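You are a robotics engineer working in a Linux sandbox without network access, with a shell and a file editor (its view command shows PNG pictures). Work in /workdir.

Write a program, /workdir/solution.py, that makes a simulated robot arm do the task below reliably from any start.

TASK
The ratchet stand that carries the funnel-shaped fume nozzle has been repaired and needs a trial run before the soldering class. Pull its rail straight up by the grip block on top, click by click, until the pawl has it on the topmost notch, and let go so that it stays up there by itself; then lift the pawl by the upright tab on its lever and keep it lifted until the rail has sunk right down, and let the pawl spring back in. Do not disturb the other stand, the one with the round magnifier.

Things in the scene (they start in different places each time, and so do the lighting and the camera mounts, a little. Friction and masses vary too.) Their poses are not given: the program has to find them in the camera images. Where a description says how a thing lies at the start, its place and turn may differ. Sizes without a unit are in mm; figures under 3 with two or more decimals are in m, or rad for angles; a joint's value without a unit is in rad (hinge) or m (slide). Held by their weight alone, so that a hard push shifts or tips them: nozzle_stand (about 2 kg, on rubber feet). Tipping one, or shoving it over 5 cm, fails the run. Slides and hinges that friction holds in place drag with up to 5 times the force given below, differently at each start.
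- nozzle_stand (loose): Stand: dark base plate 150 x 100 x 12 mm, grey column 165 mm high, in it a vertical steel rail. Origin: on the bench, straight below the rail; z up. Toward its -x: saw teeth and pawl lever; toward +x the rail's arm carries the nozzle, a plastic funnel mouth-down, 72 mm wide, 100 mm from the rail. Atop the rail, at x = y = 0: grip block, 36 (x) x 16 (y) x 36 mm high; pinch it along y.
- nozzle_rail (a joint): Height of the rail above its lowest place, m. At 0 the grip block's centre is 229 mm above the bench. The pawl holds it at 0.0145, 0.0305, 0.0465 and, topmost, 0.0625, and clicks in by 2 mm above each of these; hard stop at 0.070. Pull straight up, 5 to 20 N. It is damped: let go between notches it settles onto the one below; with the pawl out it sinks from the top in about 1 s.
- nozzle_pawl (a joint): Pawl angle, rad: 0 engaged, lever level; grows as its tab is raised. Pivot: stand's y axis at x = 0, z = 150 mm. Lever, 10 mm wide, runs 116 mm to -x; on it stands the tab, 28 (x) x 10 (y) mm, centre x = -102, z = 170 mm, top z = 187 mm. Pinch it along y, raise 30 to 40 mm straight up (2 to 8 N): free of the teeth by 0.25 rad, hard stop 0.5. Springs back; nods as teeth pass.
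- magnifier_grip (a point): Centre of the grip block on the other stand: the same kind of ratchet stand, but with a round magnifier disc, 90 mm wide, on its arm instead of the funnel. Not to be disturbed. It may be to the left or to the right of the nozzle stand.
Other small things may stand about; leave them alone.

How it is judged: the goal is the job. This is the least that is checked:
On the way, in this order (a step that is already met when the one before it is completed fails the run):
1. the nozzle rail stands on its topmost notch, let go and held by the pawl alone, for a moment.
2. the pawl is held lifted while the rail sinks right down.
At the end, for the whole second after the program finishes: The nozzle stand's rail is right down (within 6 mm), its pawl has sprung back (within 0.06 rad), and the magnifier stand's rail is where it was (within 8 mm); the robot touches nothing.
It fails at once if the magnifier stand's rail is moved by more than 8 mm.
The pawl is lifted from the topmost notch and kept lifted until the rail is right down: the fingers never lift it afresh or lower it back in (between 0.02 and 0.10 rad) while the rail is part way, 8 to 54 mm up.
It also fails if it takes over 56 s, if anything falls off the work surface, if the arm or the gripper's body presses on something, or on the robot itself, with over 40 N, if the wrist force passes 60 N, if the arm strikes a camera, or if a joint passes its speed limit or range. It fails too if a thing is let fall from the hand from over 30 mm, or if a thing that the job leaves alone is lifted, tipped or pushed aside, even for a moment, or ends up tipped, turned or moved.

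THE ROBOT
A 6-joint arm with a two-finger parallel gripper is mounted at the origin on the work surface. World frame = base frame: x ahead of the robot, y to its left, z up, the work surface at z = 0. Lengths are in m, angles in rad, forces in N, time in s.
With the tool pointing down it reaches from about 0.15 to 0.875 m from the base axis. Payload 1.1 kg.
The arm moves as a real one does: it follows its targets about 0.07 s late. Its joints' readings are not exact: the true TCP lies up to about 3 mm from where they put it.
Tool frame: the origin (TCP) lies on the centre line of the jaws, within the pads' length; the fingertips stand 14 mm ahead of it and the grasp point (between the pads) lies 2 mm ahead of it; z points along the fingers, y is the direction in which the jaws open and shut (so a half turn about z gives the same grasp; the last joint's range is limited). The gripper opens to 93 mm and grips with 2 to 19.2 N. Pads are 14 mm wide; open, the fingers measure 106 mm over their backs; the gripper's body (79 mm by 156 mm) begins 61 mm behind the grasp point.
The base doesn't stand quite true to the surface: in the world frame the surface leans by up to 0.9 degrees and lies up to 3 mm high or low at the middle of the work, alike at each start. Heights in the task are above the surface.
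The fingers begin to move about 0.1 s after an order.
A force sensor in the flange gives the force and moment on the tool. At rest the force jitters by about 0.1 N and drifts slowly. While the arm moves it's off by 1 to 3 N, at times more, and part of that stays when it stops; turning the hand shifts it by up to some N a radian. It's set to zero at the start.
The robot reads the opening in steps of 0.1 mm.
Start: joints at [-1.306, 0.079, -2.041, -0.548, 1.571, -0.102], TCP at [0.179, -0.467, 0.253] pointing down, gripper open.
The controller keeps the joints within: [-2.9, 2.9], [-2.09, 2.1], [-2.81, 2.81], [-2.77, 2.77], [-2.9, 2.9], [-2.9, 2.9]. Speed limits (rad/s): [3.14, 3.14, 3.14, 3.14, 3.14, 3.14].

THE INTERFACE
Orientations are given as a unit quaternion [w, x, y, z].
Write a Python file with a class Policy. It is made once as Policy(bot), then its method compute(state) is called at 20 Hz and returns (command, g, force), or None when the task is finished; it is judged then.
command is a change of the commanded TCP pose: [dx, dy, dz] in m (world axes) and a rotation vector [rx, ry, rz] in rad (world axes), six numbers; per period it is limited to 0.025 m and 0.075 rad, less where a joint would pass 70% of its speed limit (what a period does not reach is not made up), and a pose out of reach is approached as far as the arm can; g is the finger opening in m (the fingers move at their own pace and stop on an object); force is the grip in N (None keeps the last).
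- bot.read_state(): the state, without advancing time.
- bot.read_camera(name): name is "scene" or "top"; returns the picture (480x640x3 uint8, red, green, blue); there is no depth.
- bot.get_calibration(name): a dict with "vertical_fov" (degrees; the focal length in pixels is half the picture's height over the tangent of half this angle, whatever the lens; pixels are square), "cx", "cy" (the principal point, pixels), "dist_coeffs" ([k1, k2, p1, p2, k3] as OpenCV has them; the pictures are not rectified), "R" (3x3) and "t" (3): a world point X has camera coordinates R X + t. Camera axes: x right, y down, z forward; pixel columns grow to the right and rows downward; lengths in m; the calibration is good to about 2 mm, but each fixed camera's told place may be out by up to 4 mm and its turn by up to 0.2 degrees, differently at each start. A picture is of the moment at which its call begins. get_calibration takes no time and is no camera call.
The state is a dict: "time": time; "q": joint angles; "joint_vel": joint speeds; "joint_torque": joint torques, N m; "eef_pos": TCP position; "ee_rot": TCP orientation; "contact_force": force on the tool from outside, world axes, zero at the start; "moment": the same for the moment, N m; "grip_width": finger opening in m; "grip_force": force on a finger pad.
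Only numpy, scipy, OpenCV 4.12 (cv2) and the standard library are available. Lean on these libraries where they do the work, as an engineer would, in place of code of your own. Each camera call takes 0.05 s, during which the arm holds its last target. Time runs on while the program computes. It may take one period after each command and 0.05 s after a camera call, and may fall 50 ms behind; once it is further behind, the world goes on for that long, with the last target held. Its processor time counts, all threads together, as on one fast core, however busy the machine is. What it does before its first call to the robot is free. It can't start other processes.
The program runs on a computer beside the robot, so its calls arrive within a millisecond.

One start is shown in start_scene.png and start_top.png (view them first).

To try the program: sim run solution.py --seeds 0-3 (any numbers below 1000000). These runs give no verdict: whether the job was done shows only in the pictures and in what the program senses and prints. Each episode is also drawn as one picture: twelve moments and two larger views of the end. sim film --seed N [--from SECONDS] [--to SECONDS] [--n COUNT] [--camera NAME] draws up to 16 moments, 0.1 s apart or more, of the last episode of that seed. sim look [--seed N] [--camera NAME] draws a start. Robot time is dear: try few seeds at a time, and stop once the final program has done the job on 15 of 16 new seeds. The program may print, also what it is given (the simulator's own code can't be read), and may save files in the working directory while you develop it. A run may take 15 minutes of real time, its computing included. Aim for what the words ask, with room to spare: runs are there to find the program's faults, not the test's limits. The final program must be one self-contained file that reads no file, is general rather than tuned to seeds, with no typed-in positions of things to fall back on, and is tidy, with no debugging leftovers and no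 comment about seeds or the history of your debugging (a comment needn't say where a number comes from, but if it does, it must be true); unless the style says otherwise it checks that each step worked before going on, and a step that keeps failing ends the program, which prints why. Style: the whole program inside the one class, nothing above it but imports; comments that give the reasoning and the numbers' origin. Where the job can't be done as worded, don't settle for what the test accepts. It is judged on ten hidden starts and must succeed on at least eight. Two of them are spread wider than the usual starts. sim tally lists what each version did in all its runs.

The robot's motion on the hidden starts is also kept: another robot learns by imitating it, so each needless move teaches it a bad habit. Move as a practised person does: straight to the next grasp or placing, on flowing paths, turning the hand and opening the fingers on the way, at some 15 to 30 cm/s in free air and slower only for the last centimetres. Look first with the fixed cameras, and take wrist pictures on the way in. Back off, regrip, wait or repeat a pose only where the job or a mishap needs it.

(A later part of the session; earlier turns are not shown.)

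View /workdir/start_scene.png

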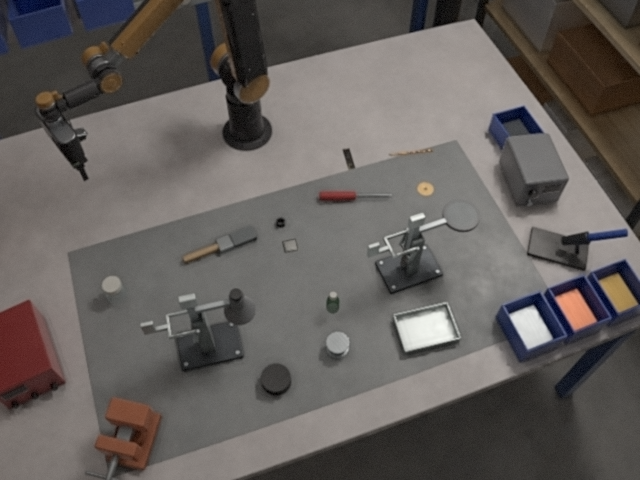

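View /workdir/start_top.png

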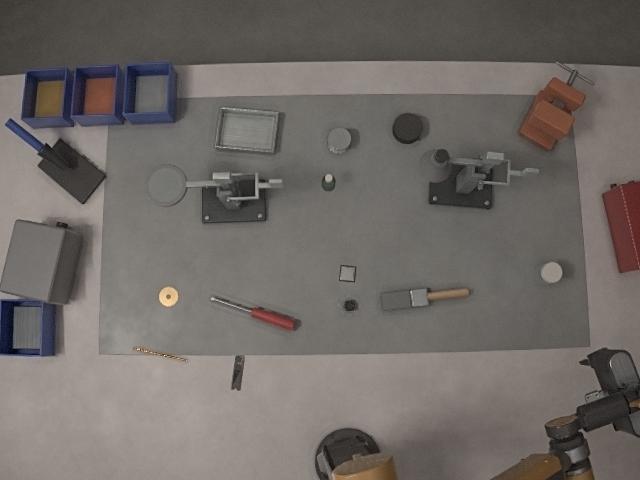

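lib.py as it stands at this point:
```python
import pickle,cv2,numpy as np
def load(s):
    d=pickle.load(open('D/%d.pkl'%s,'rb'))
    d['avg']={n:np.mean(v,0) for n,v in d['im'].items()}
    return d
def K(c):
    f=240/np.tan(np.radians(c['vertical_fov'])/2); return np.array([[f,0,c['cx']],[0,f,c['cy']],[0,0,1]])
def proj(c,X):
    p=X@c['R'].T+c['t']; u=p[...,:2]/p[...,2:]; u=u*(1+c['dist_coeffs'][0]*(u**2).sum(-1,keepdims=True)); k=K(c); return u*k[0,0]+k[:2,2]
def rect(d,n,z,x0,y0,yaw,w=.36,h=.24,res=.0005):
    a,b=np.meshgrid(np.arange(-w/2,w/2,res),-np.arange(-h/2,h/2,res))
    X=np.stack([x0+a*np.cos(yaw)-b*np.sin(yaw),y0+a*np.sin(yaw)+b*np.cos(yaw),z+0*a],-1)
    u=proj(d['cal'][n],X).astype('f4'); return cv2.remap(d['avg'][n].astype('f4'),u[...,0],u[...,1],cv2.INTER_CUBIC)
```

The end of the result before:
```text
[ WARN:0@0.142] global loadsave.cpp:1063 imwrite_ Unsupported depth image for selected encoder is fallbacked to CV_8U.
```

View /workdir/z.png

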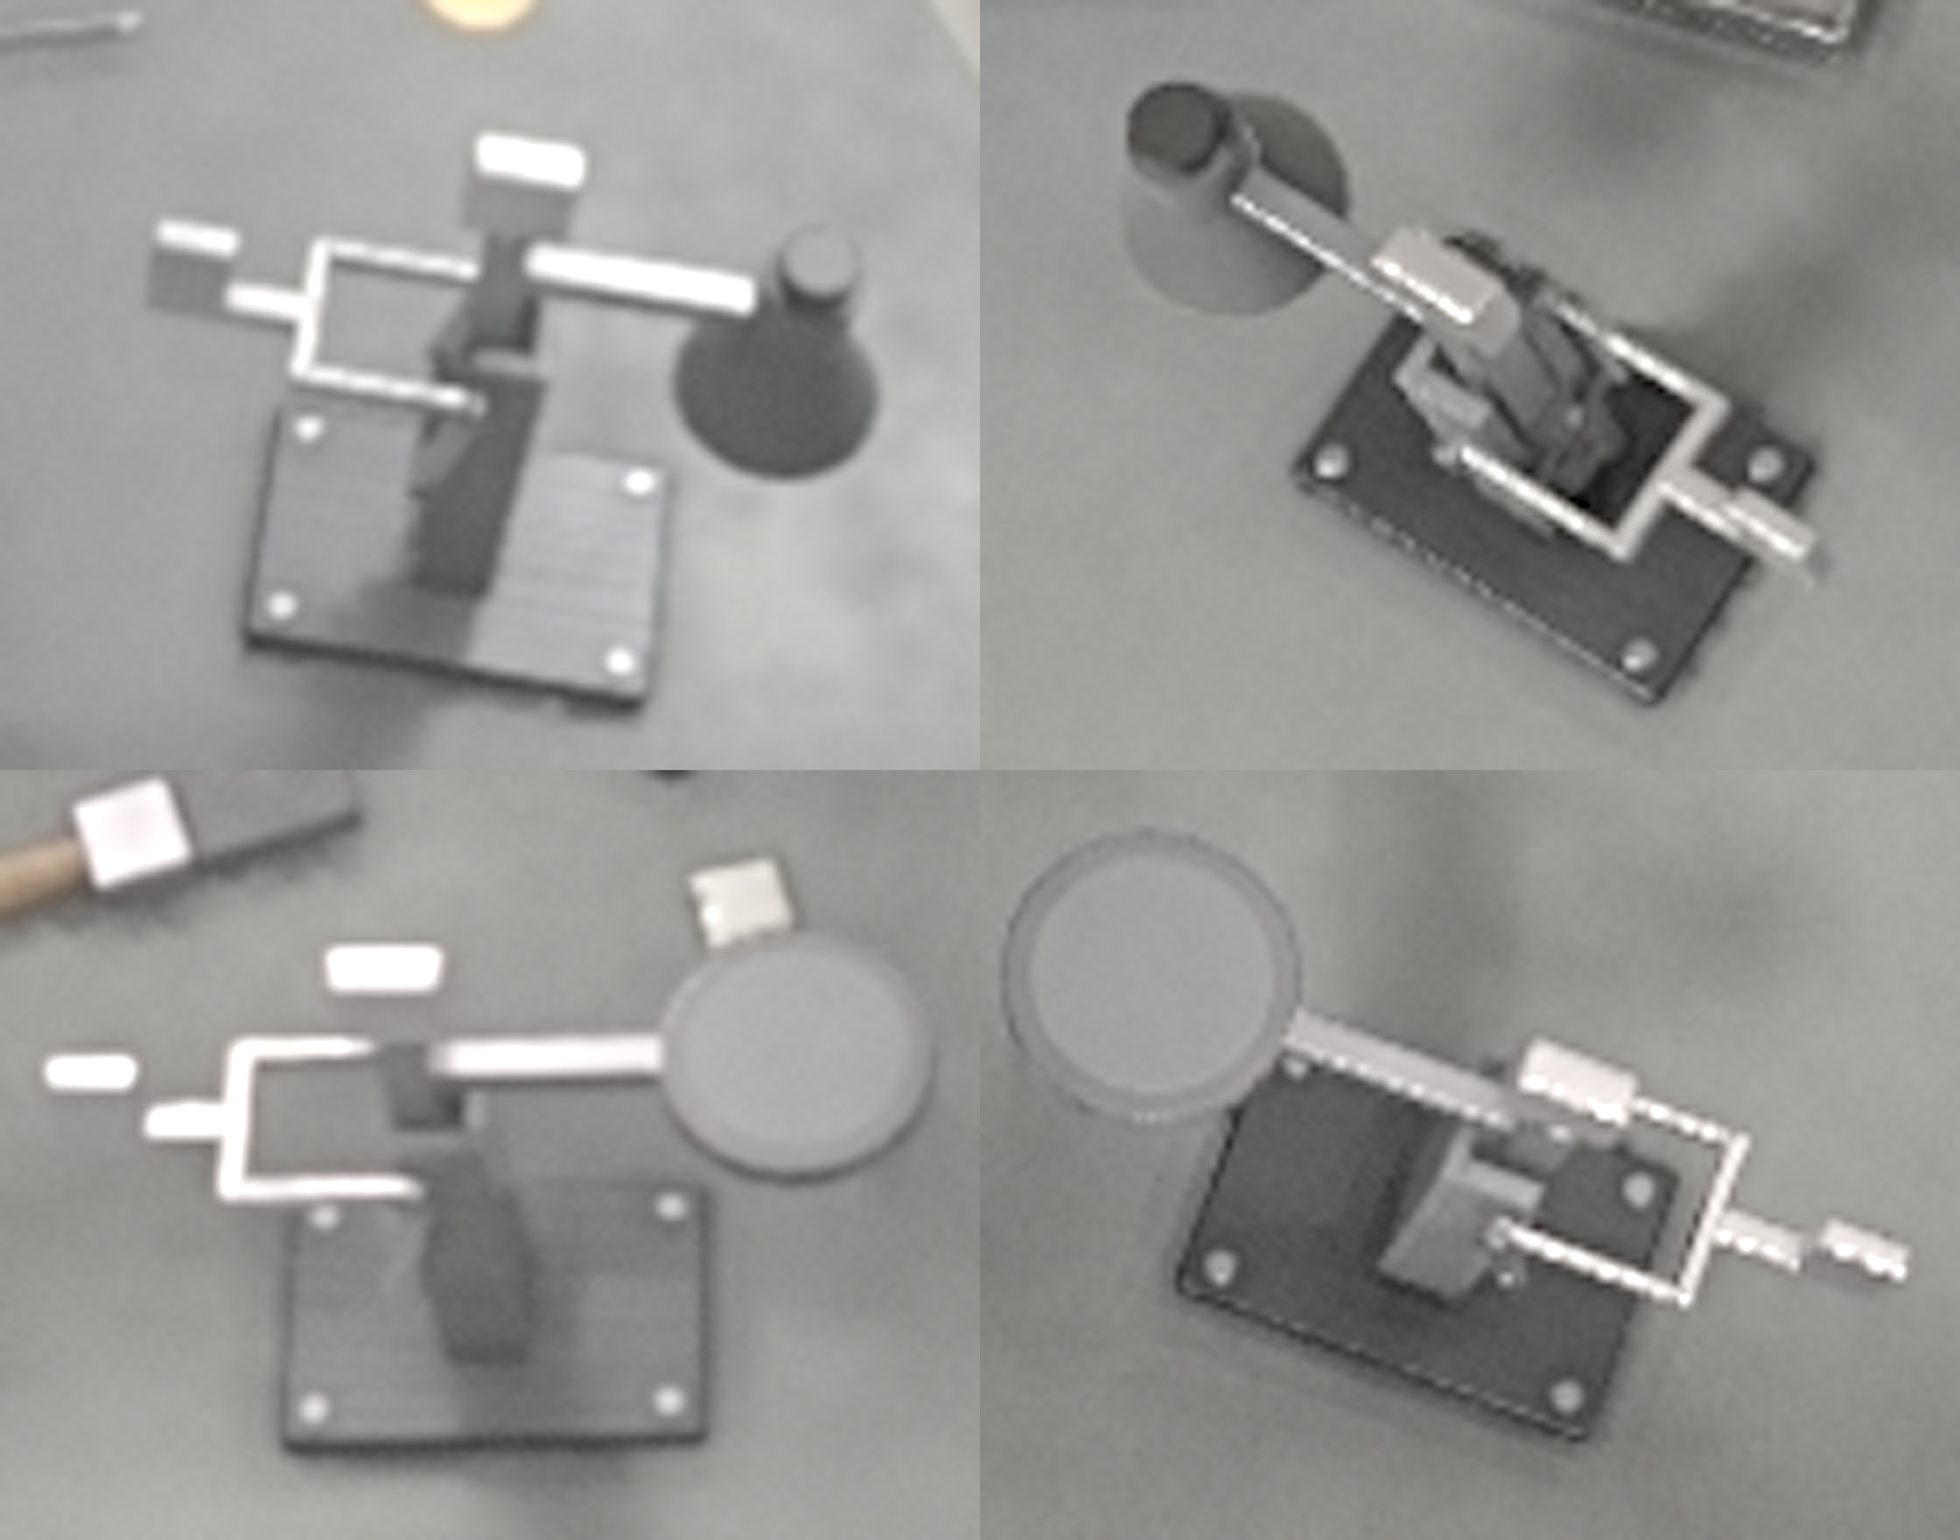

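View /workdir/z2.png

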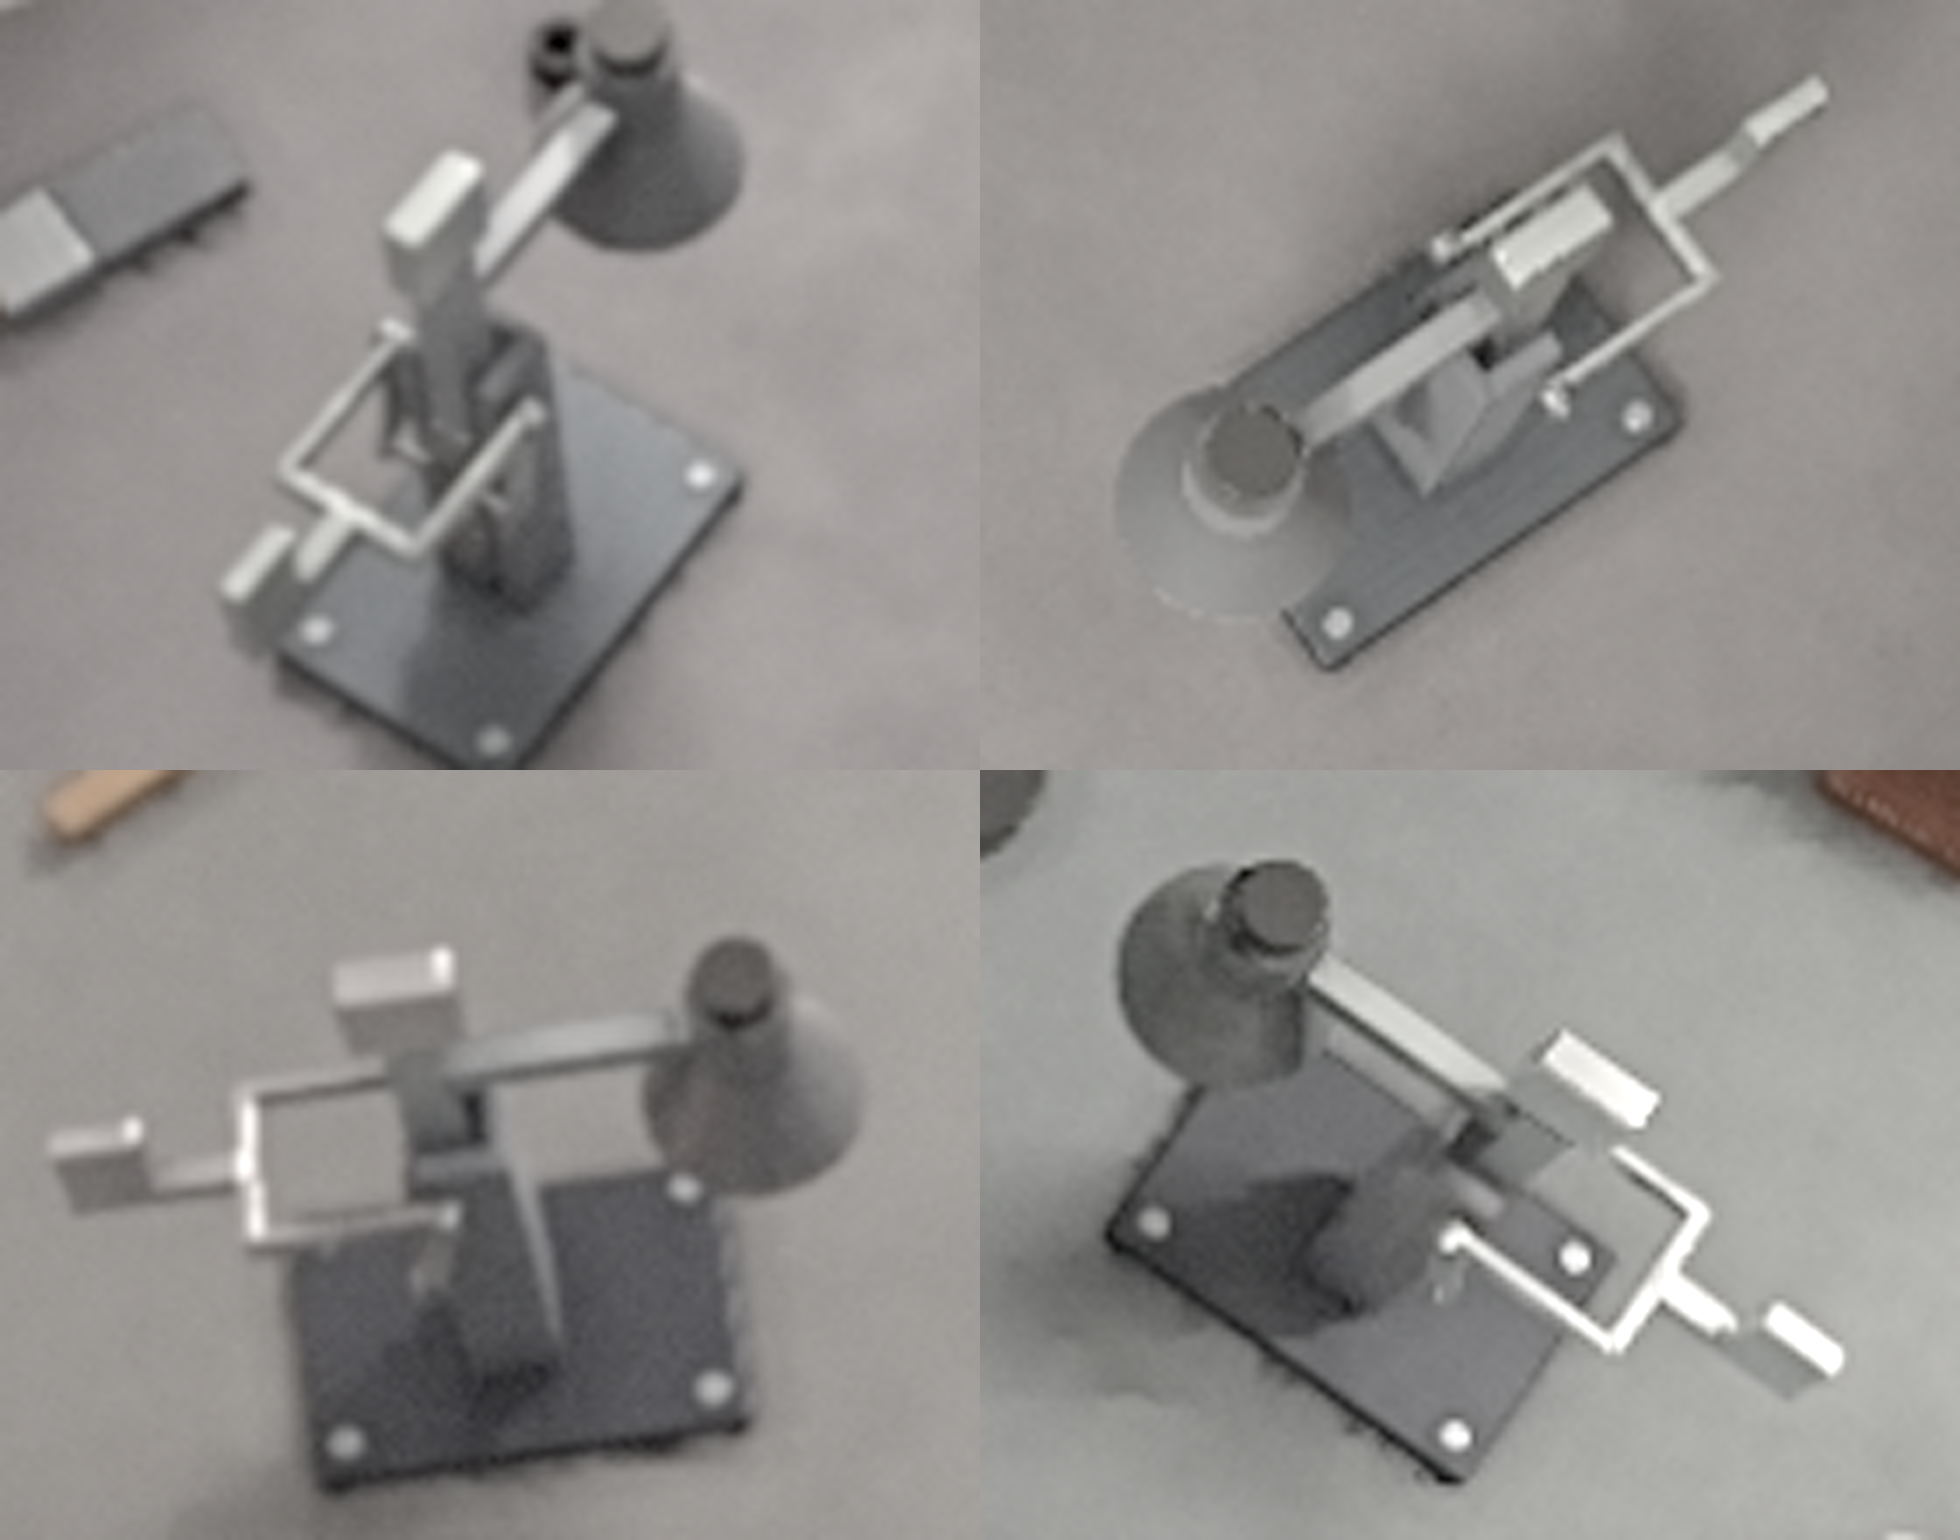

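```bash
cd /workdir; cat > tri.py <<'E'
from lib import *
from scipy.optimize import least_squares as ls
np.set_printoptions(precision=1,suppress=True)
def go(s,o1,o2,P):
    d=load(s);R={}
    for k,(a,b) in P.items():
        a=np.array(o1)+(np.array(a)%[980,770]+.5)/7-.5;b=np.array(o2)+(np.array(b)%[980,770]+.5)/7-.5
        r=ls(lambda X:np.r_[proj(d['cal']['scene'],X)-a,proj(d['cal']['top'],X)-b],[.5,0,.1]);R[k]=r.x,np.abs(r.fun).max()
    o=R['block'][0].copy();o[2]=0;e=o-R['tab'][0];y=np.arctan2(e[1],e[0]);print(o*1e3,y)
    M=np.array([[np.cos(y),np.sin(y),0],[-np.sin(y),np.cos(y),0],[0,0,1]])
    for k,(X,e) in R.items():print(k,M@(X-o)*1e3,round(e,1))
go(1,(190,225),(320,165),dict(block=((433,200),(1553,235)),tab=((255,565),(1787,110)),A=((413,548),(1612,145)),B=((285,468),(1708,275)),p1=((533,410),(1442,245)),p2=((392,328),(1553,398)),ft=((632,28),(1250,450)),fm=((640,160),(1232,503)),scr=((315,630),(1637,415)),arm=((597,112),(1305,428))))
go(0,(350,193),(135,130),dict(block=((530,160),(1435,272)),tab=((197,238),(1772,522)),A=((302,372),(1718,402)),B=((320,247),(1622,550)),ft=((818,262),(1175,125)),fm=((776,388),(1235,203)),s1=((308,427),(1638,655)),s2=((282,604),(1765,463)),s3=((637,482),(1330,462)),arm=((752,296),(1245,188))))
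go(4,(175,240),(345,160),dict(block=((384,967),(1578,1080)),tab=((92,1071),(1865,1248)),A=((232,1190),(1740,1142)),B=((242,1048),(1686,1296)),disc=((797,1050),(1152,975)),s1=((323,1216),(1567,1395)),s2=((314,1408),(1638,1188)),s3=((671,1206),(1220,1267)),arm=((662,1055),(1292,1028))))
E
python3 tri.py
```

```text
[ 549.8 -106.8    0. ] 2.150742226677178
block [  0.    0.  251.4] 0.8
tab [-101.5    0.   173.8] 1.0
A [-58.7 -25.2 144.9] 0.7
B [-58.8  25.1 146.5] 1.0
p1 [  3.1 -28.4 146.6] 1.1
p2 [  2.8  28.9 144.8] 0.9
ft [100.9  -1.2 223.5] 0.8
fm [101.9  -0.  143.9] 0.9
scr [-49.7  38.2   4.1] 1.0
arm [ 80.4  -0.4 199.9] 0.7
[608.8 271.7   0. ] 1.00188276463309
block [  0.    0.  274.8] 0.0
tab [-100.8   -0.   201.2] 0.1
A [-59.7 -25.5 169.6] 0.2
B [-60.1  26.7 168.4] 0.2
ft [ 98.1  -0.2 245.1] 0.1
fm [ 99.2   0.3 168.1] 0.0
s1 [-51.1  39.5  33.1] 0.1
s2 [-50.8 -36.1  32.5] 0.1
s3 [71.7 40.1 32.3] 0.3
arm [ 81.    1.1 217.7] 0.3
[ 549.5 -156.3    0. ] 1.2130084215074524
block [  0.    0.  246.5] 0.3
tab [-101.8   -0.   185.8] 0.4
A [-60.1 -26.  152.8] 0.6
B [-60.   25.7 155.3] 0.5
disc [124.6   0.1 191.2] 0.5
s1 [-51.9  38.2  15.2] 0.2
s2 [-50.8 -37.2  14.7] 0.3
s3 [72.1 39.5 16.1] 0.3
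arm [ 80.8  -0.  189.8] 0.8
```

```bash
cd /workdir; cat > proto.py <<'E'
from lib import *
from scipy.optimize import minimize
from scipy.ndimage import map_coordinates
import time
G=dict(px0=-65,px1=85,py=50,pz0=3,pz1=15,cx0=-11,cx1=22,cy=20,cz=165,fx0=-63,fx1=-57,fy0=23,fy1=28,fz0=146,fz1=154,tz=187,
 ay=6,az0=181,az1=191,ax1=82,mz=141,nr=13,nz=219,kr=17,kz=200,dx=125,dz=191,bz=247)
def parts(G,kind):
    g=type('g',(),G)
    fixed=[(g.px0,g.px1,-g.py,g.py,g.pz0,g.pz1),(g.cx0,g.cx1,-g.cy,g.cy,g.pz1,g.cz),
     (g.fx0,g.fx1,-g.fy1,g.fy1,g.fz0,g.fz1),(g.fx1,0,g.fy0,g.fy1,g.fz0,g.fz1),(g.fx1,0,-g.fy1,-g.fy0,g.fz0,g.fz1),
     (-88,g.fx0,-5,5,g.fz0,g.fz1),(-116,-88,-5,5,g.fz0,g.tz)]
    mov=[(-18,18,-8,8,211,g.bz),(10,g.ax1,-g.ay,g.ay,g.az0,g.az1)]
    rings={'f':[(100,36,g.mz),(100,g.nr,g.nz),(100,g.kr,g.kz)],'m':[(g.dx,45,g.dz)],None:[]}[kind]
    return fixed,mov,rings
def boxedges(b,step=4):
    P=[];T=[];lo=np.array(b[::2],float);hi=np.array(b[1::2],float)
    for a in range(3):
        n=int((hi[a]-lo[a])/step)
        if hi[a]-lo[a]<9: continue
        for i in (0,1):
            for j in (0,1):
                p=np.zeros((n,3));p[:,a]=lo[a]+(np.arange(n)+.5)/n*(hi[a]-lo[a])
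                p[:,(a+1)%3]=(lo,hi)[i][(a+1)%3];p[:,(a+2)%3]=(lo,hi)[j][(a+2)%3]
                P.append(p);T.append(np.tile(np.eye(3)[a],(n,1)))
    return np.vstack(P),np.vstack(T)
def model(G,kind,h,eye):
    f,m,r=parts(G,kind)
    B=np.array(f+[np.add(b,[0,0,0,0,h,h]) for b in m],float)
    E=[boxedges(b) for b in B]
    for x,rad,z in r:
        a=np.linspace(0,2*np.pi,int(rad*1.5),endpoint=False)
        E.append((np.c_[x+rad*np.cos(a),rad*np.sin(a),z+h+0*a],np.c_[-np.sin(a),np.cos(a),0*a]))
    P=np.vstack([e[0] for e in E]);T=np.vstack([e[1] for e in E])
    d=eye-P;d/=np.linalg.norm(d,axis=1)[:,None]
    t0=(B[:,None,::2]+.1-P)/d;t1=(B[:,None,1::2]-.1-P)/d
    a=np.minimum(t0,t1).max(-1);b=np.maximum(t0,t1).min(-1)
    v=~((b>a)&(b>0)).any(0)
    for x,rad,z in r:
        s=(z+h-P[:,2])/d[:,2];q=P+s[:,None]*d
        v&=~((s>1)&(np.hypot(q[:,0]-x,q[:,1])<rad))
    return P[v]/1e3,T[v]
def Rz(y): return np.array([[np.cos(y),-np.sin(y),0],[np.sin(y),np.cos(y),0],[0,0,1]])
def eye(c,p): return Rz(p[2]).T@(-c['R'].T@c['t']-[p[0],p[1],0])*1e3
def draw(d,n,p,kind,h,G=G,S=7):
    c=d['cal'][n];P,T=model(G,kind,h,eye(c,p));o=np.r_[p[:2],0]
    u=proj(c,P@Rz(p[2]).T+o);m=proj(c,o+[0,0,.13]).astype(int)-[70,55]
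    i=cv2.resize(d['avg'][n][m[1]:m[1]+110,m[0]:m[0]+140],None,fx=S,fy=S,interpolation=cv2.INTER_CUBIC)
    i=np.clip(255*(i.clip(0)/220)**.75,0,255)[...,::-1].astype('u1').copy()
    for q in (u-m+.5)*S-.5: cv2.circle(i,tuple(np.round(q).astype(int)),2 if S>5 else 1,(0,0,255),-1)
    return i
def field(im):
    g=cv2.GaussianBlur(np.log(im.mean(2).astype('f4')+20),(0,0),.6)
    gx=cv2.Scharr(g,-1,1,0)/32;gy=cv2.Scharr(g,-1,0,1)/32
    e=cv2.GaussianBlur(gx*gx+gy*gy,(0,0),1.5)+.02**2
    return np.dstack([(gx*gx-gy*gy)/e,2*gx*gy/e])
def score(F,c,p,P,T):
    R=Rz(p[2]);X=P@R.T+[p[0],p[1],0];u=proj(c,X);t=proj(c,X+1e-3*T@R.T)-u
    a=2*np.arctan2(t[:,1],t[:,0]);w=np.minimum(np.linalg.norm(t,axis=1)/.4,1)
    f=[map_coordinates(F[...,k],u.T[::-1],order=1) for k in(0,1)]
    return -(w*(f[0]*np.cos(a)+f[1]*np.sin(a))).sum()
if __name__=='__main__':
  rows=[]
  for s,X,y,kind,h in[(1,(.5498,-.1068,.174),2.15,'f',14.5),(0,(.6088,.2717,.201),1.0,'f',14.5),(4,(.5495,-.1563,.186),1.213,'m',0)]:
    d=load(s);row=[]
    for n in('scene','top'):
        c=d['cal'][n];C=-c['R'].T@c['t'];X=np.array(X);q=C+(X-C)*(.187-C[2])/(X[2]-C[2]);p=np.r_[q[:2],y]
        F=field(d['avg'][n]);P,T=model(G,kind,h,eye(c,p))
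        r=minimize(lambda v:-score(F,c,v,P,T),p,method='Nelder-Mead',options=dict(initial_simplex=p+np.vstack([np.zeros(3),np.diag([.003,.003,.03])]),xatol=1e-4));print(s,n,p,r.x,r.fun,len(P))
        row.append(draw(d,n,r.x,kind,h))
    rows.append(np.hstack(row))
  cv2.imwrite('z.png',np.vstack(rows))
E
python3 proto.py
```

View /workdir/z.png

```text
1 scene [ 0.55749985 -0.10856488  2.15      ] [ 0.55350354 -0.10890447  2.1529771 ] -491.62720014517515 709
1 top [ 0.5469218  -0.10501835  2.15      ] [ 0.54715181 -0.10253186  2.15449703] -560.1081579181673 688
0 scene [0.60126269 0.27763813 1.        ] [0.60012067 0.27683006 0.99728723] -584.115999050651 754
0 top [0.61256404 0.27438068 1.        ] [0.61187847 0.27485264 1.00149189] -578.2492122718558 712
4 scene [ 0.55009879 -0.15636507  1.213     ] [ 0.54966358 -0.15497748  1.22636471] -512.6962896346979 693
4 top [ 0.54927796 -0.15613158  1.213     ] [ 0.54911219 -0.15666098  1.21297862] -574.4811794990806 643
```

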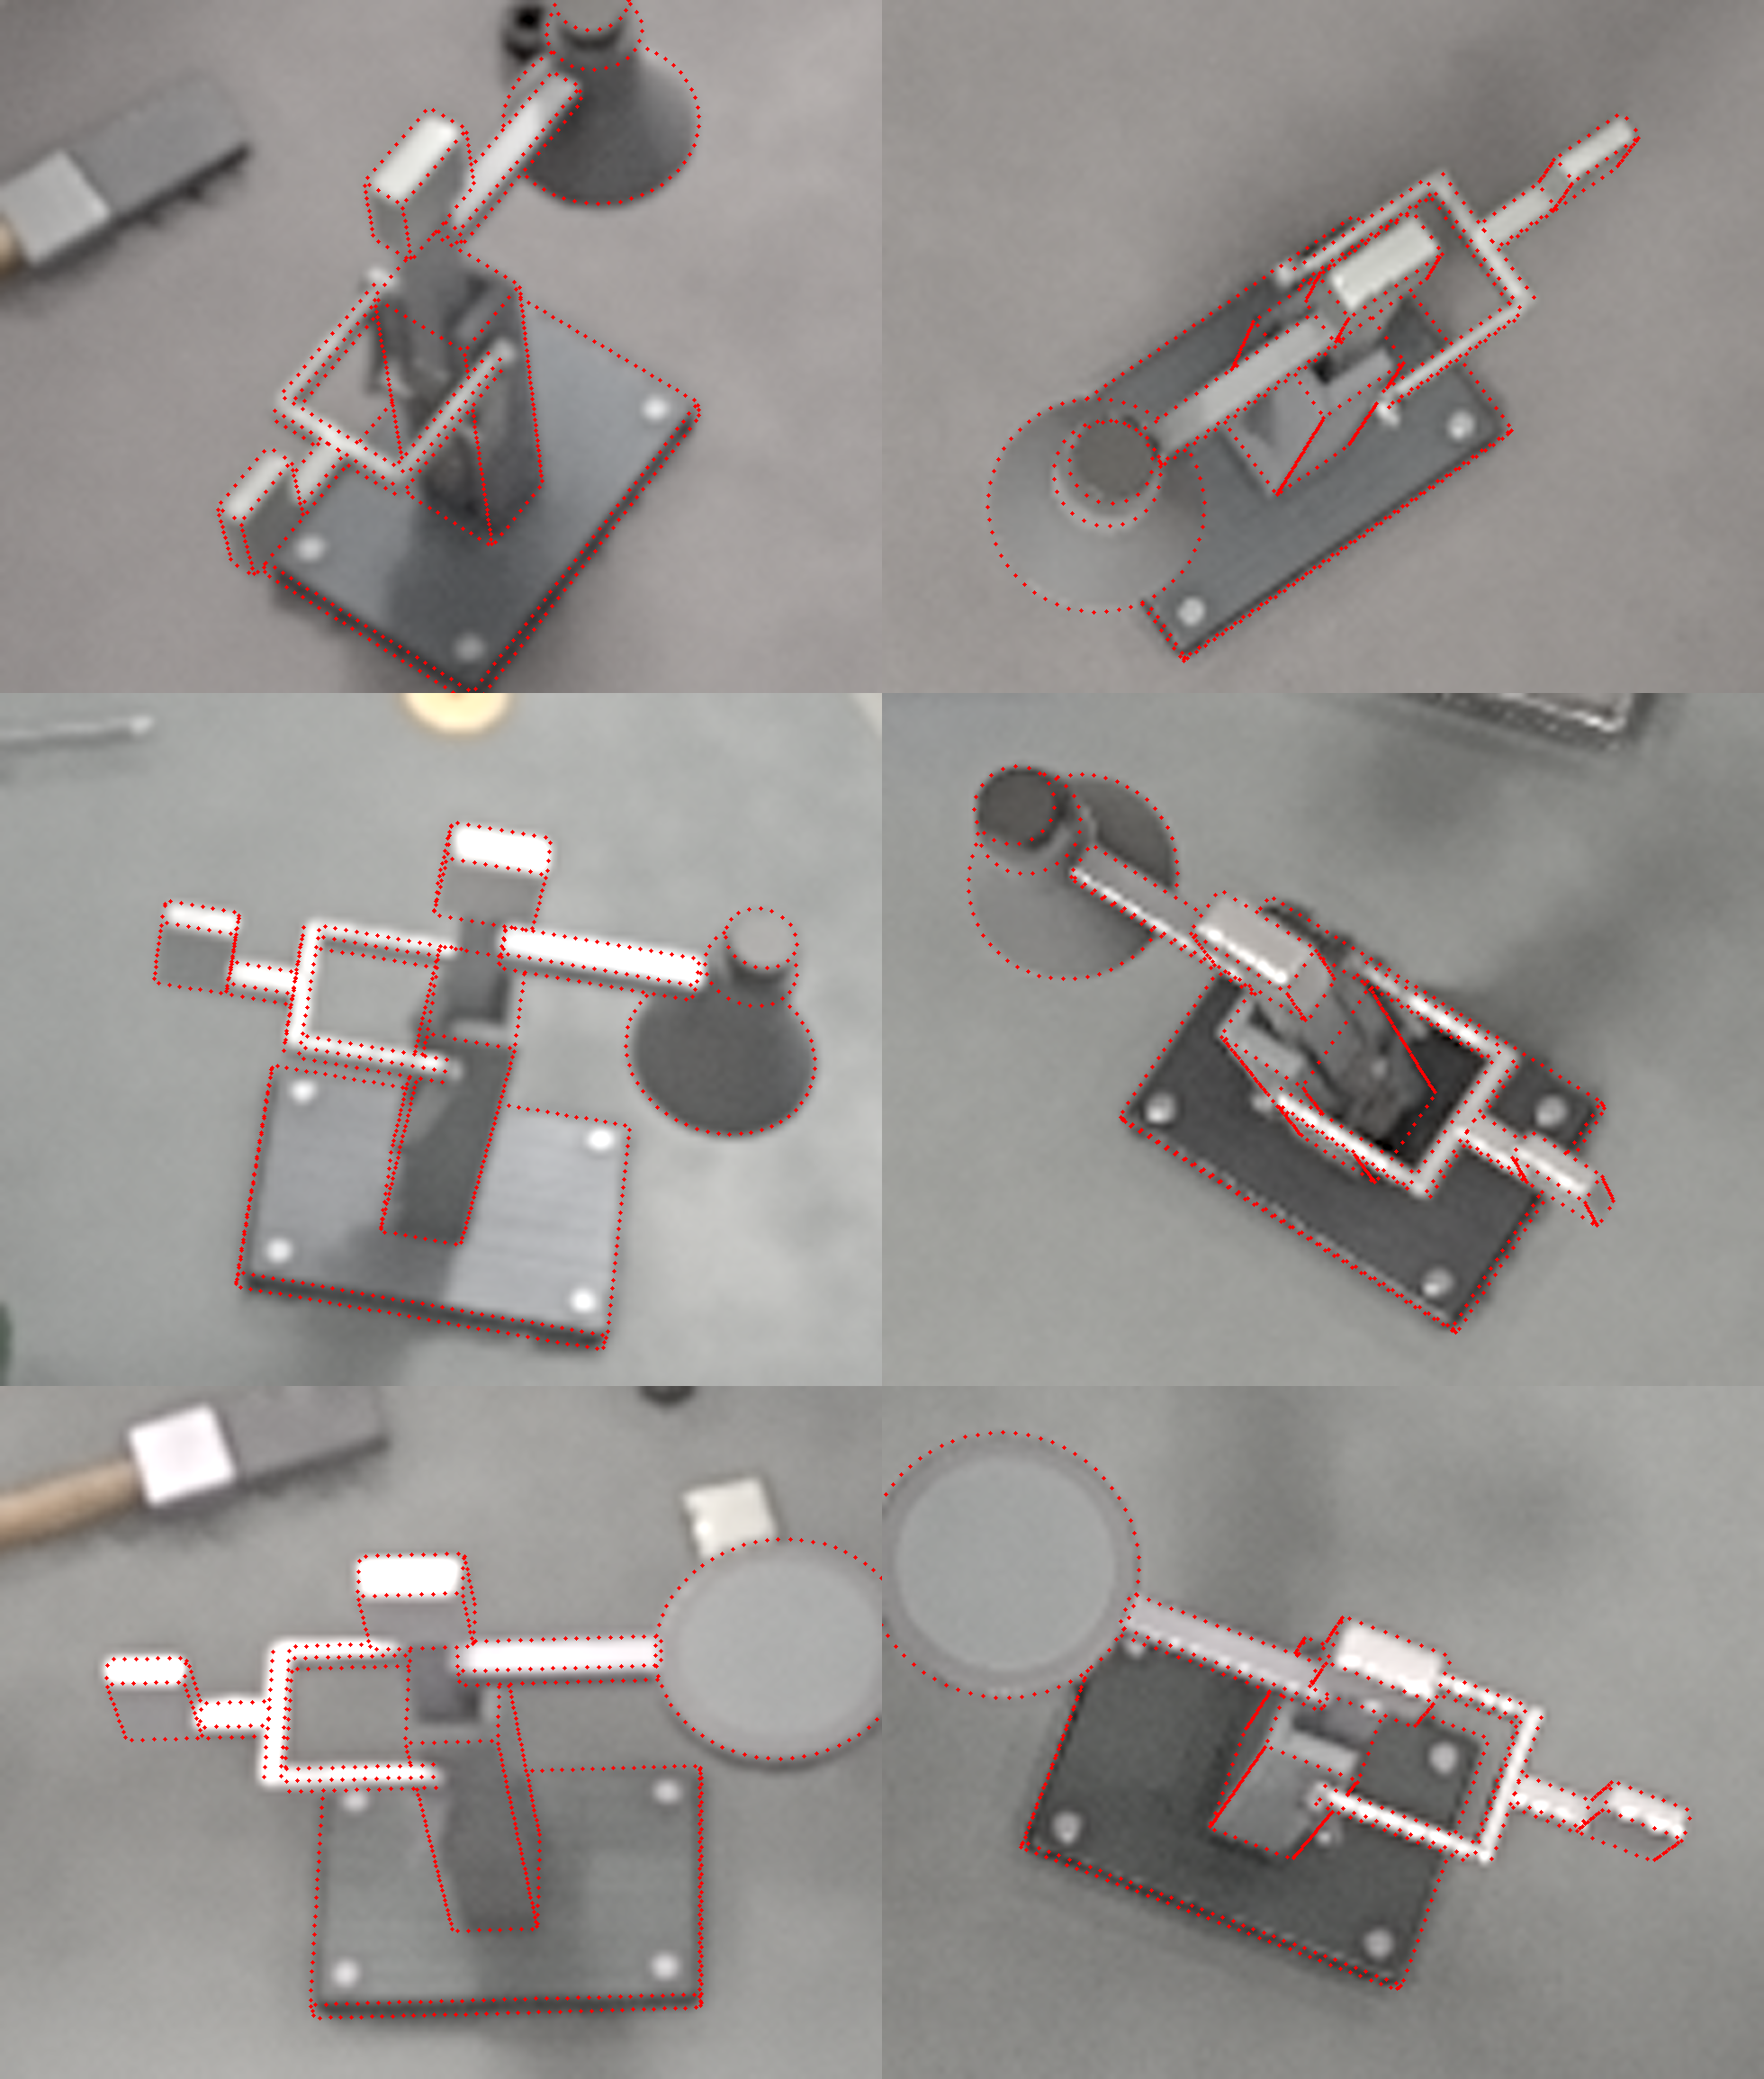

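```bash
cd /workdir; cat > vis.py <<'E'
import itertools

import cv2
import numpy as np
from scipy.optimize import minimize
from scipy.spatial.transform import Rotation


class Policy:
    CAMERAS = ("scene", "top")
    FIXED_BOXES = np.array([
        (-65, 85, -50, 50, 3, 15),
        (-11, 22, -20, 20, 15, 165),
        (-63, -57, -28, 28, 146, 154),
        (-57, 0, 23, 28, 146, 154),
        (-57, 0, -28, -23, 146, 154),
        (-88, -63, -5, 5, 146, 154),
        (-116, -88, -5, 5, 146, 187),
    ]) / 1000
    RAIL_BOXES = np.array([
        (-18, 18, -8, 8, 211, 247),
        (10, 82, -6, 6, 181, 191),
    ]) / 1000
    RINGS = {"nozzle": np.array([(100, 141, 36), (100, 200, 17), (100, 219, 13)]) / 1000,
             "magnifier": np.array([(125, 191, 45)]) / 1000}
    SCREWS = np.array([(x, y) for x in (-52, 72) for y in (-38, 38)]) / 1000
    SCREW_Z = 0.017
    NOTCHES = np.array([0, 0.0145, 0.0305, 0.0465, 0.0625])

    def __init__(self, bot):
        self.bot = bot
        self.cams = {}
        for name in self.CAMERAS:
            c = bot.get_calibration(name)
            f = 240 / np.tan(np.radians(c["vertical_fov"]) / 2)
            R, t = np.array(c["R"]), np.array(c["t"])
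            self.cams[name] = dict(R=R, t=t, eye=-R.T @ t, dist=np.array(c["dist_coeffs"]),
                                   K=np.array([[f, 0, c["cx"]], [0, f, c["cy"]], [0, 0, 1]]))

    def photograph(self, name):
        cam = self.cams[name]
        grey = self.bot.read_camera(name).mean(axis=2, dtype=np.float32)
        cam["grey"] = grey = cv2.GaussianBlur(np.log(grey + 20), (0, 0), 0.6)
        gx, gy = (cv2.Scharr(grey, -1, *axis, scale=1 / 32) for axis in ((1, 0), (0, 1)))
        energy = cv2.GaussianBlur(gx * gx + gy * gy, (0, 0), 1.5) + 0.02 ** 2
        cam["edges"] = cv2.merge([(gx * gx - gy * gy) / energy, 2 * gx * gy / energy])

    @staticmethod
    def project(cam, poses, points):
        x, y, yaw = np.atleast_2d(poses).T[..., None]
        c, s = np.cos(yaw), np.sin(yaw)
        px, py, pz = points.T
        wx, wy = x + c * px - s * py, y + s * px + c * py
        u, v, depth = (r[0] * wx + r[1] * wy + (r[2] * pz + t) for r, t in zip(cam["R"], cam["t"]))
        u, v = u / depth, v / depth
        k1, k2, _, _, k3 = cam["dist"]
        r2 = u * u + v * v
        scale = cam["K"][0, 0] * (1 + r2 * (k1 + r2 * (k2 + r2 * k3)))
        return (u * scale + cam["K"][0, 2]).astype(np.float32), (v * scale + cam["K"][1, 2]).astype(np.float32)

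    def agreement(self, cam, poses, outline):
        points, tangents = outline
        u, v = self.project(cam, poses, points)
        u2, v2 = self.project(cam, poses, points + 0.002 * tangents)
        du, dv = u2 - u, v2 - v
        seen = cv2.remap(cam["edges"], u, v, cv2.INTER_LINEAR)
        along = seen[..., 0] * (dv * dv - du * du) - seen[..., 1] * 2 * du * dv
        return (along / np.sqrt(du * du + dv * dv + 1e-6)).sum(axis=1)

    @staticmethod
    def box_edges(boxes):
        points, tangents = [], []
        for box in boxes:
            spans = box.reshape(3, 2)
            for axis, (low, high) in enumerate(spans):
                count = int((high - low) / 0.004)
                if count < 2: continue
                steps = list(spans)
                steps[axis] = low + (np.arange(count) + 0.5) / count * (high - low)
                points += itertools.product(*steps)
                tangents += [np.eye(3)[axis]] * (4 * count)
        return np.array(points), np.array(tangents)

    def prepare(self):
        self.fixed_edges = self.box_edges(self.FIXED_BOXES)
        self.rail_edges = self.box_edges(self.RAIL_BOXES)

    def outline(self, cam, pose, kind=None, rail=0.0, fixed=True):
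        up = np.array([0, 0, rail])
        parts, boxes, rings = [self.fixed_edges] * fixed, self.FIXED_BOXES, []
        if kind:
            parts.append((self.rail_edges[0] + up, self.rail_edges[1]))
            boxes = np.vstack([boxes, self.RAIL_BOXES + np.repeat(up, 2)])
            rings = self.RINGS[kind] + [0, rail, 0]
        for x, z, radius in rings:
            a = np.arange(0, 2 * np.pi, 0.004 / radius)
            parts.append((np.c_[x + radius * np.cos(a), radius * np.sin(a), z + 0 * a],
                          np.c_[-np.sin(a), np.cos(a), 0 * a]))
        points, tangents = (np.vstack(p) for p in zip(*parts))
        rays = Rotation.from_euler("z", -pose[2]).apply(cam["eye"] - [*pose[:2], 0]) - points
        a, b = (boxes[:, None, ::2] + 1e-4 - points) / rays, (boxes[:, None, 1::2] - 1e-4 - points) / rays
        enter, leave = np.minimum(a, b).max(axis=2), np.maximum(a, b).min(axis=2)
        hidden = (leave > np.maximum(enter, 0)).any(axis=0)
        for x, z, radius in rings:
            hit = points + rays * (z - points[:, 2:]) / rays[:, 2:]
            hidden |= (points[:, 2] < z - 1e-3) & (np.hypot(hit[:, 0] - x, hit[:, 1]) < radius)
        return points[~hidden], tangents[~hidden]

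    def propose(self, cam):
        spot = cv2.GaussianBlur(cam["grey"], (0, 0), 1.0)
        xx, yy, xy = (cv2.Sobel(spot, -1, *order) for order in ((2, 0), (0, 2), (1, 1)))
        spot = -(xx + yy) / 2 - np.hypot((xx - yy) / 2, xy)
        v, u = np.nonzero((spot == cv2.dilate(spot, np.ones((5, 5)))) & (spot > 0.03))
        rays = cv2.undistortPoints(np.c_[u, v].astype(float)[:, None], cam["K"], cam["dist"])[:, 0]
        rays = np.c_[rays, np.ones(len(rays))] @ cam["R"]
        spots = (cam["eye"] + rays * (self.SCREW_Z - cam["eye"][2]) / rays[:, 2:]) @ [1, 1j, 0]
        order = np.argsort(-spot[v, u])
        spots = spots[order][(abs(spots[order]) < 1.0) & (spots[order].real>0)][:150]
        first, second = (spots[i] for i in np.triu_indices(len(spots), 1))
        poses = []
        for a, b in itertools.permutations(self.SCREWS @ [1, 1j], 2):
            match = abs(abs(second - first) - abs(b - a)) < 0.005
            yaw = np.angle((second - first)[match] / (b - a))
            origin = (first + second)[match] / 2 - np.exp(1j * yaw) * (a + b) / 2
            poses.append(np.c_[origin.real, origin.imag, yaw])
        poses = np.vstack(poses)
        points, tangents = self.fixed_edges
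        tops = np.isin(points[:, 2], np.delete(self.FIXED_BOXES[:, 5], 1))
        score = self.agreement(cam, poses, (points[tops][::3], tangents[tops][::3]))
        self.dbg=len(poses)
        return self.distinct(poses[np.argsort(-score)[:100]])[:4]

    @staticmethod
    def distinct(poses):
        kept = []
        for p in poses:
            if all(np.hypot(*(p - k)[:2]) > 0.02 or np.cos(p[2] - k[2]) < 0.98 for k in kept):
                kept.append(p)
        return kept

    def polish(self, cam, pose, outline):
        simplex = pose + np.vstack([np.zeros(3), np.diag([0.002, 0.002, 0.02])])
        fit = minimize(lambda p: -self.agreement(cam, p, outline)[0], pose, method="Nelder-Mead",
                       options=dict(initial_simplex=simplex, xatol=5e-4, fatol=0.5))
        return fit.x, -fit.fun

    def find_stands(self):
        for name in self.CAMERAS:
            self.photograph(name)
        cams = list(self.cams.values())
        shifts = np.array(list(itertools.product(*[np.arange(-0.021, 0.022, 0.003)] * 2, [0])))
        found = []
        for pose in self.distinct([p for cam in cams for p in self.propose(cam)]):
            poses, total = [], 0
            for cam in cams:
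                outline = self.outline(cam, pose)
                score = self.agreement(cam, pose + shifts, [o[::2] for o in outline])
                poses.append(pose + shifts[score.argmax()])
                total += score.max()
            found.append((total, poses))
        found.sort(key=lambda f: -f[0])
        self.found=found
        best = found[0]
        second = next(f for f in found if np.hypot(*(f[1][0] - best[1][0])[:2]) > 0.1)
        stands = []
        for _, poses in (best, second):
            poses = [self.polish(cam, p, self.outline(cam, p))[0] for cam, p in zip(cams, poses)]
            heads = {kind: np.array([sum(self.agreement(cam, p, self.outline(cam, p, kind, h, False))[0] for cam, p in zip(cams, poses)) for h in self.NOTCHES]) for kind in self.RINGS}
            stands.append((poses, heads))
        return stands
E
cat > tv.py <<'E'
from lib import *
import vis,time,sys
cv2.setNumThreads(1)
np.set_printoptions(precision=3,suppress=True,linewidth=200)
class Bot:
    def __init__(s,d):s.d=d
    def get_calibration(s,n):return s.d['cal'][n]
    def read_camera(s,n):return s.d['im'][n][0]
if __name__=='__main__':
  out={}
  for s in range(16):
    p=vis.Policy(Bot(load(s)));p.prepare();t=time.process_time();st=p.find_stands();print(s,round(time.process_time()-t,2),p.dbg,[int(f[0]) for f in p.found])
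    for poses,h in st: print('   ',poses[0],(poses[1]-poses[0])*1e3,{k[0]:v.astype(int).tolist() for k,v in h.items()})
    out[s]=st
  pickle.dump(out,open('fits.pkl','wb'))
E
OMP_NUM_THREADS=1 python3 tv.py
```

```text
0 0.13 1476 [329, 291, 164, 159, 151]
    [ 0.581 -0.092  2.052] [ 7.343 -0.164 17.584] {'n': [149, 120, 35, 8, 9], 'm': [243, 185, 66, 35, 45]}
    [0.6   0.277 0.998] [10.638 -1.18  19.944] {'n': [72, 270, 158, 82, 1], 'm': [16, 148, 127, 88, 14]}
1 0.12 1144 [287, 276, 154, 130]
    [0.56  0.312 1.191] [-5.6    6.768 17.831] {'n': [149, 80, 35, 20, 15], 'm': [215, 109, 67, 23, 17]}
    [ 0.552 -0.108  2.156] [-5.431  5.402 -0.886] {'n': [142, 275, 147, 102, 41], 'm': [53, 179, 93, 70, 28]}
2 0.11 956 [336, 288, 181, 165]
    [ 0.552 -0.126  1.147] [ 3.166 -4.072  7.852] {'n': [146, 83, 27, 32, 21], 'm': [217, 126, 42, 45, 27]}
    [0.546 0.252 1.204] [ 5.354 -3.277  5.744] {'n': [75, 233, 118, 50, -2], 'm': [13, 104, 87, 48, 14]}
3 0.11 1216 [311, 286, 176, 156]
    [0.477 0.264 1.1  ] [-0.245 -0.803  0.67 ] {'n': [114, 75, 71, 75, 69], 'm': [217, 125, 94, 85, 60]}
    [ 0.422 -0.147  1.503] [-2.137 -1.139 -3.993] {'n': [108, 249, 185, 164, 75], 'm': [45, 134, 88, 109, 36]}
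4 0.11 1164 [355, 295, 191, 165]
    [0.583 0.223 1.303] [ 2.753 -2.638  3.085] {'n': [75, 268, 117, 29, -16], 'm': [16, 138, 74, 33, -6]}
    [ 0.549 -0.154  1.22 ] [-0.352 -1.739  0.64 ] {'n': [181, 78, 55, 51, 27], 'm': [289, 124, 78, 84, 44]}
5 0.12 1140 [288, 246, 173, 154, 124]
    [0.593 0.299 1.054] [ 1.622  3.051 12.17 ] {'n': [144, 106, 52, 24, 18], 'm': [236, 145, 90, 34, 12]}
    [ 0.485 -0.198  1.138] [-2.719  2.836  0.757] {'n': [91, 291, 134, 36, 8], 'm': [21, 159, 61, 3, 10]}
6 0.12 1252 [336, 287, 194, 166]
    [ 0.635 -0.183  1.259] [-5.1   -0.856 13.015] {'n': [176, 73, 65, 56, 10], 'm': [243, 135, 87, 81, 29]}
    [0.527 0.367 1.571] [-3.081 -1.989 18.576] {'n': [59, 252, 103, 26, -1], 'm': [3, 128, 64, 30, -5]}
7 0.12 976 [346, 324, 175, 175, 163, 88]
    [ 0.559 -0.203  1.136] [ 0.143 -2.171  4.42 ] {'n': [78, 305, 107, 52, 3], 'm': [3, 156, 51, 45, 29]}
    [0.592 0.34  1.867] [ 2.023 -4.329  3.275] {'n': [145, 22, 37, 19, 12], 'm': [254, 70, 57, 26, -5]}
8 0.12 1652 [311, 297, 181, 168, 153]
    [0.484 0.237 1.584] [-7.146  2.355 14.696] {'n': [97, 270, 136, 65, 24], 'm': [31, 142, 92, 53, 24]}
    [ 0.628 -0.214  1.364] [-7.7    1.821  3.097] {'n': [172, 66, 39, 46, 2], 'm': [310, 111, 70, 75, 17]}
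9 0.11 1140 [323, 310, 181, 161, 125]
    [0.596 0.257 1.688] [ 7.399 -4.795  5.444] {'n': [146, 53, 39, 35, 9], 'm': [202, 100, 50, 31, 0]}
    [ 0.631 -0.197  1.359] [ 3.183 -2.335  7.581] {'n': [66, 263, 117, 44, 26], 'm': [30, 161, 65, 35, 44]}
10 0.12 1284 [327, 279, 190, 176, 140]
    [0.536 0.181 0.903] [-3.149 -3.491  4.698] {'n': [151, 341, 175, 104, 4], 'm': [72, 198, 130, 103, 19]}
    [ 0.517 -0.208  1.789] [-6.619 -3.425 -1.326] {'n': [184, 141, 94, 59, 36], 'm': [254, 185, 110, 64, 47]}
11 0.11 1500 [334, 317, 165, 158]
    [0.393 0.38  1.382] [0.688 2.349 0.913] {'n': [119, 243, 112, 67, 45], 'm': [55, 118, 76, 80, 38]}
    [ 0.484 -0.111  1.043] [-1.144  2.54   7.588] {'n': [152, 134, 53, 19, 46], 'm': [256, 201, 84, 41, 70]}
12 0.12 1380 [272, 268, 178, 163, 143]
    [ 0.593 -0.267  0.961] [-8.574  2.503 -8.983] {'n': [62, 265, 97, 65, 0], 'm': [10, 142, 58, 68, 21]}
    [0.537 0.334 1.268] [-7.623  4.285 28.489] {'n': [103, 80, 72, 14, 27], 'm': [192, 147, 110, 27, 19]}
13 0.12 916 [310, 292, 193, 134]
    [ 0.503 -0.233  1.388] [0.33  0.949 2.367] {'n': [108, 322, 172, 64, 24], 'm': [36, 175, 76, 31, 26]}
    [0.578 0.287 1.421] [2.393 2.121 4.862] {'n': [138, 105, 30, -4, 23], 'm': [225, 157, 56, 9, 16]}
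14 0.13 1008 [307, 268, 186, 177]
    [ 0.679 -0.096  2.327] [-3.211 -0.876 12.95 ] {'n': [138, 277, 177, 62, 36], 'm': [43, 135, 111, 57, 37]}
    [0.563 0.3   1.564] [-3.82  -0.867 27.989] {'n': [86, 92, 25, 0, 38], 'm': [162, 142, 46, 7, 31]}
15 0.12 1016 [306, 258, 183, 155, 117]
    [0.5   0.292 0.96 ] [ -0.928  -1.186 -16.704] {'n': [146, 217, 114, 71, 44], 'm': [75, 118, 96, 98, 51]}
    [ 0.537 -0.205  1.404] [ -2.016  -1.601 -26.36 ] {'n': [146, 30, 21, 48, 10], 'm': [217, 73, 46, 69, 13]}
```

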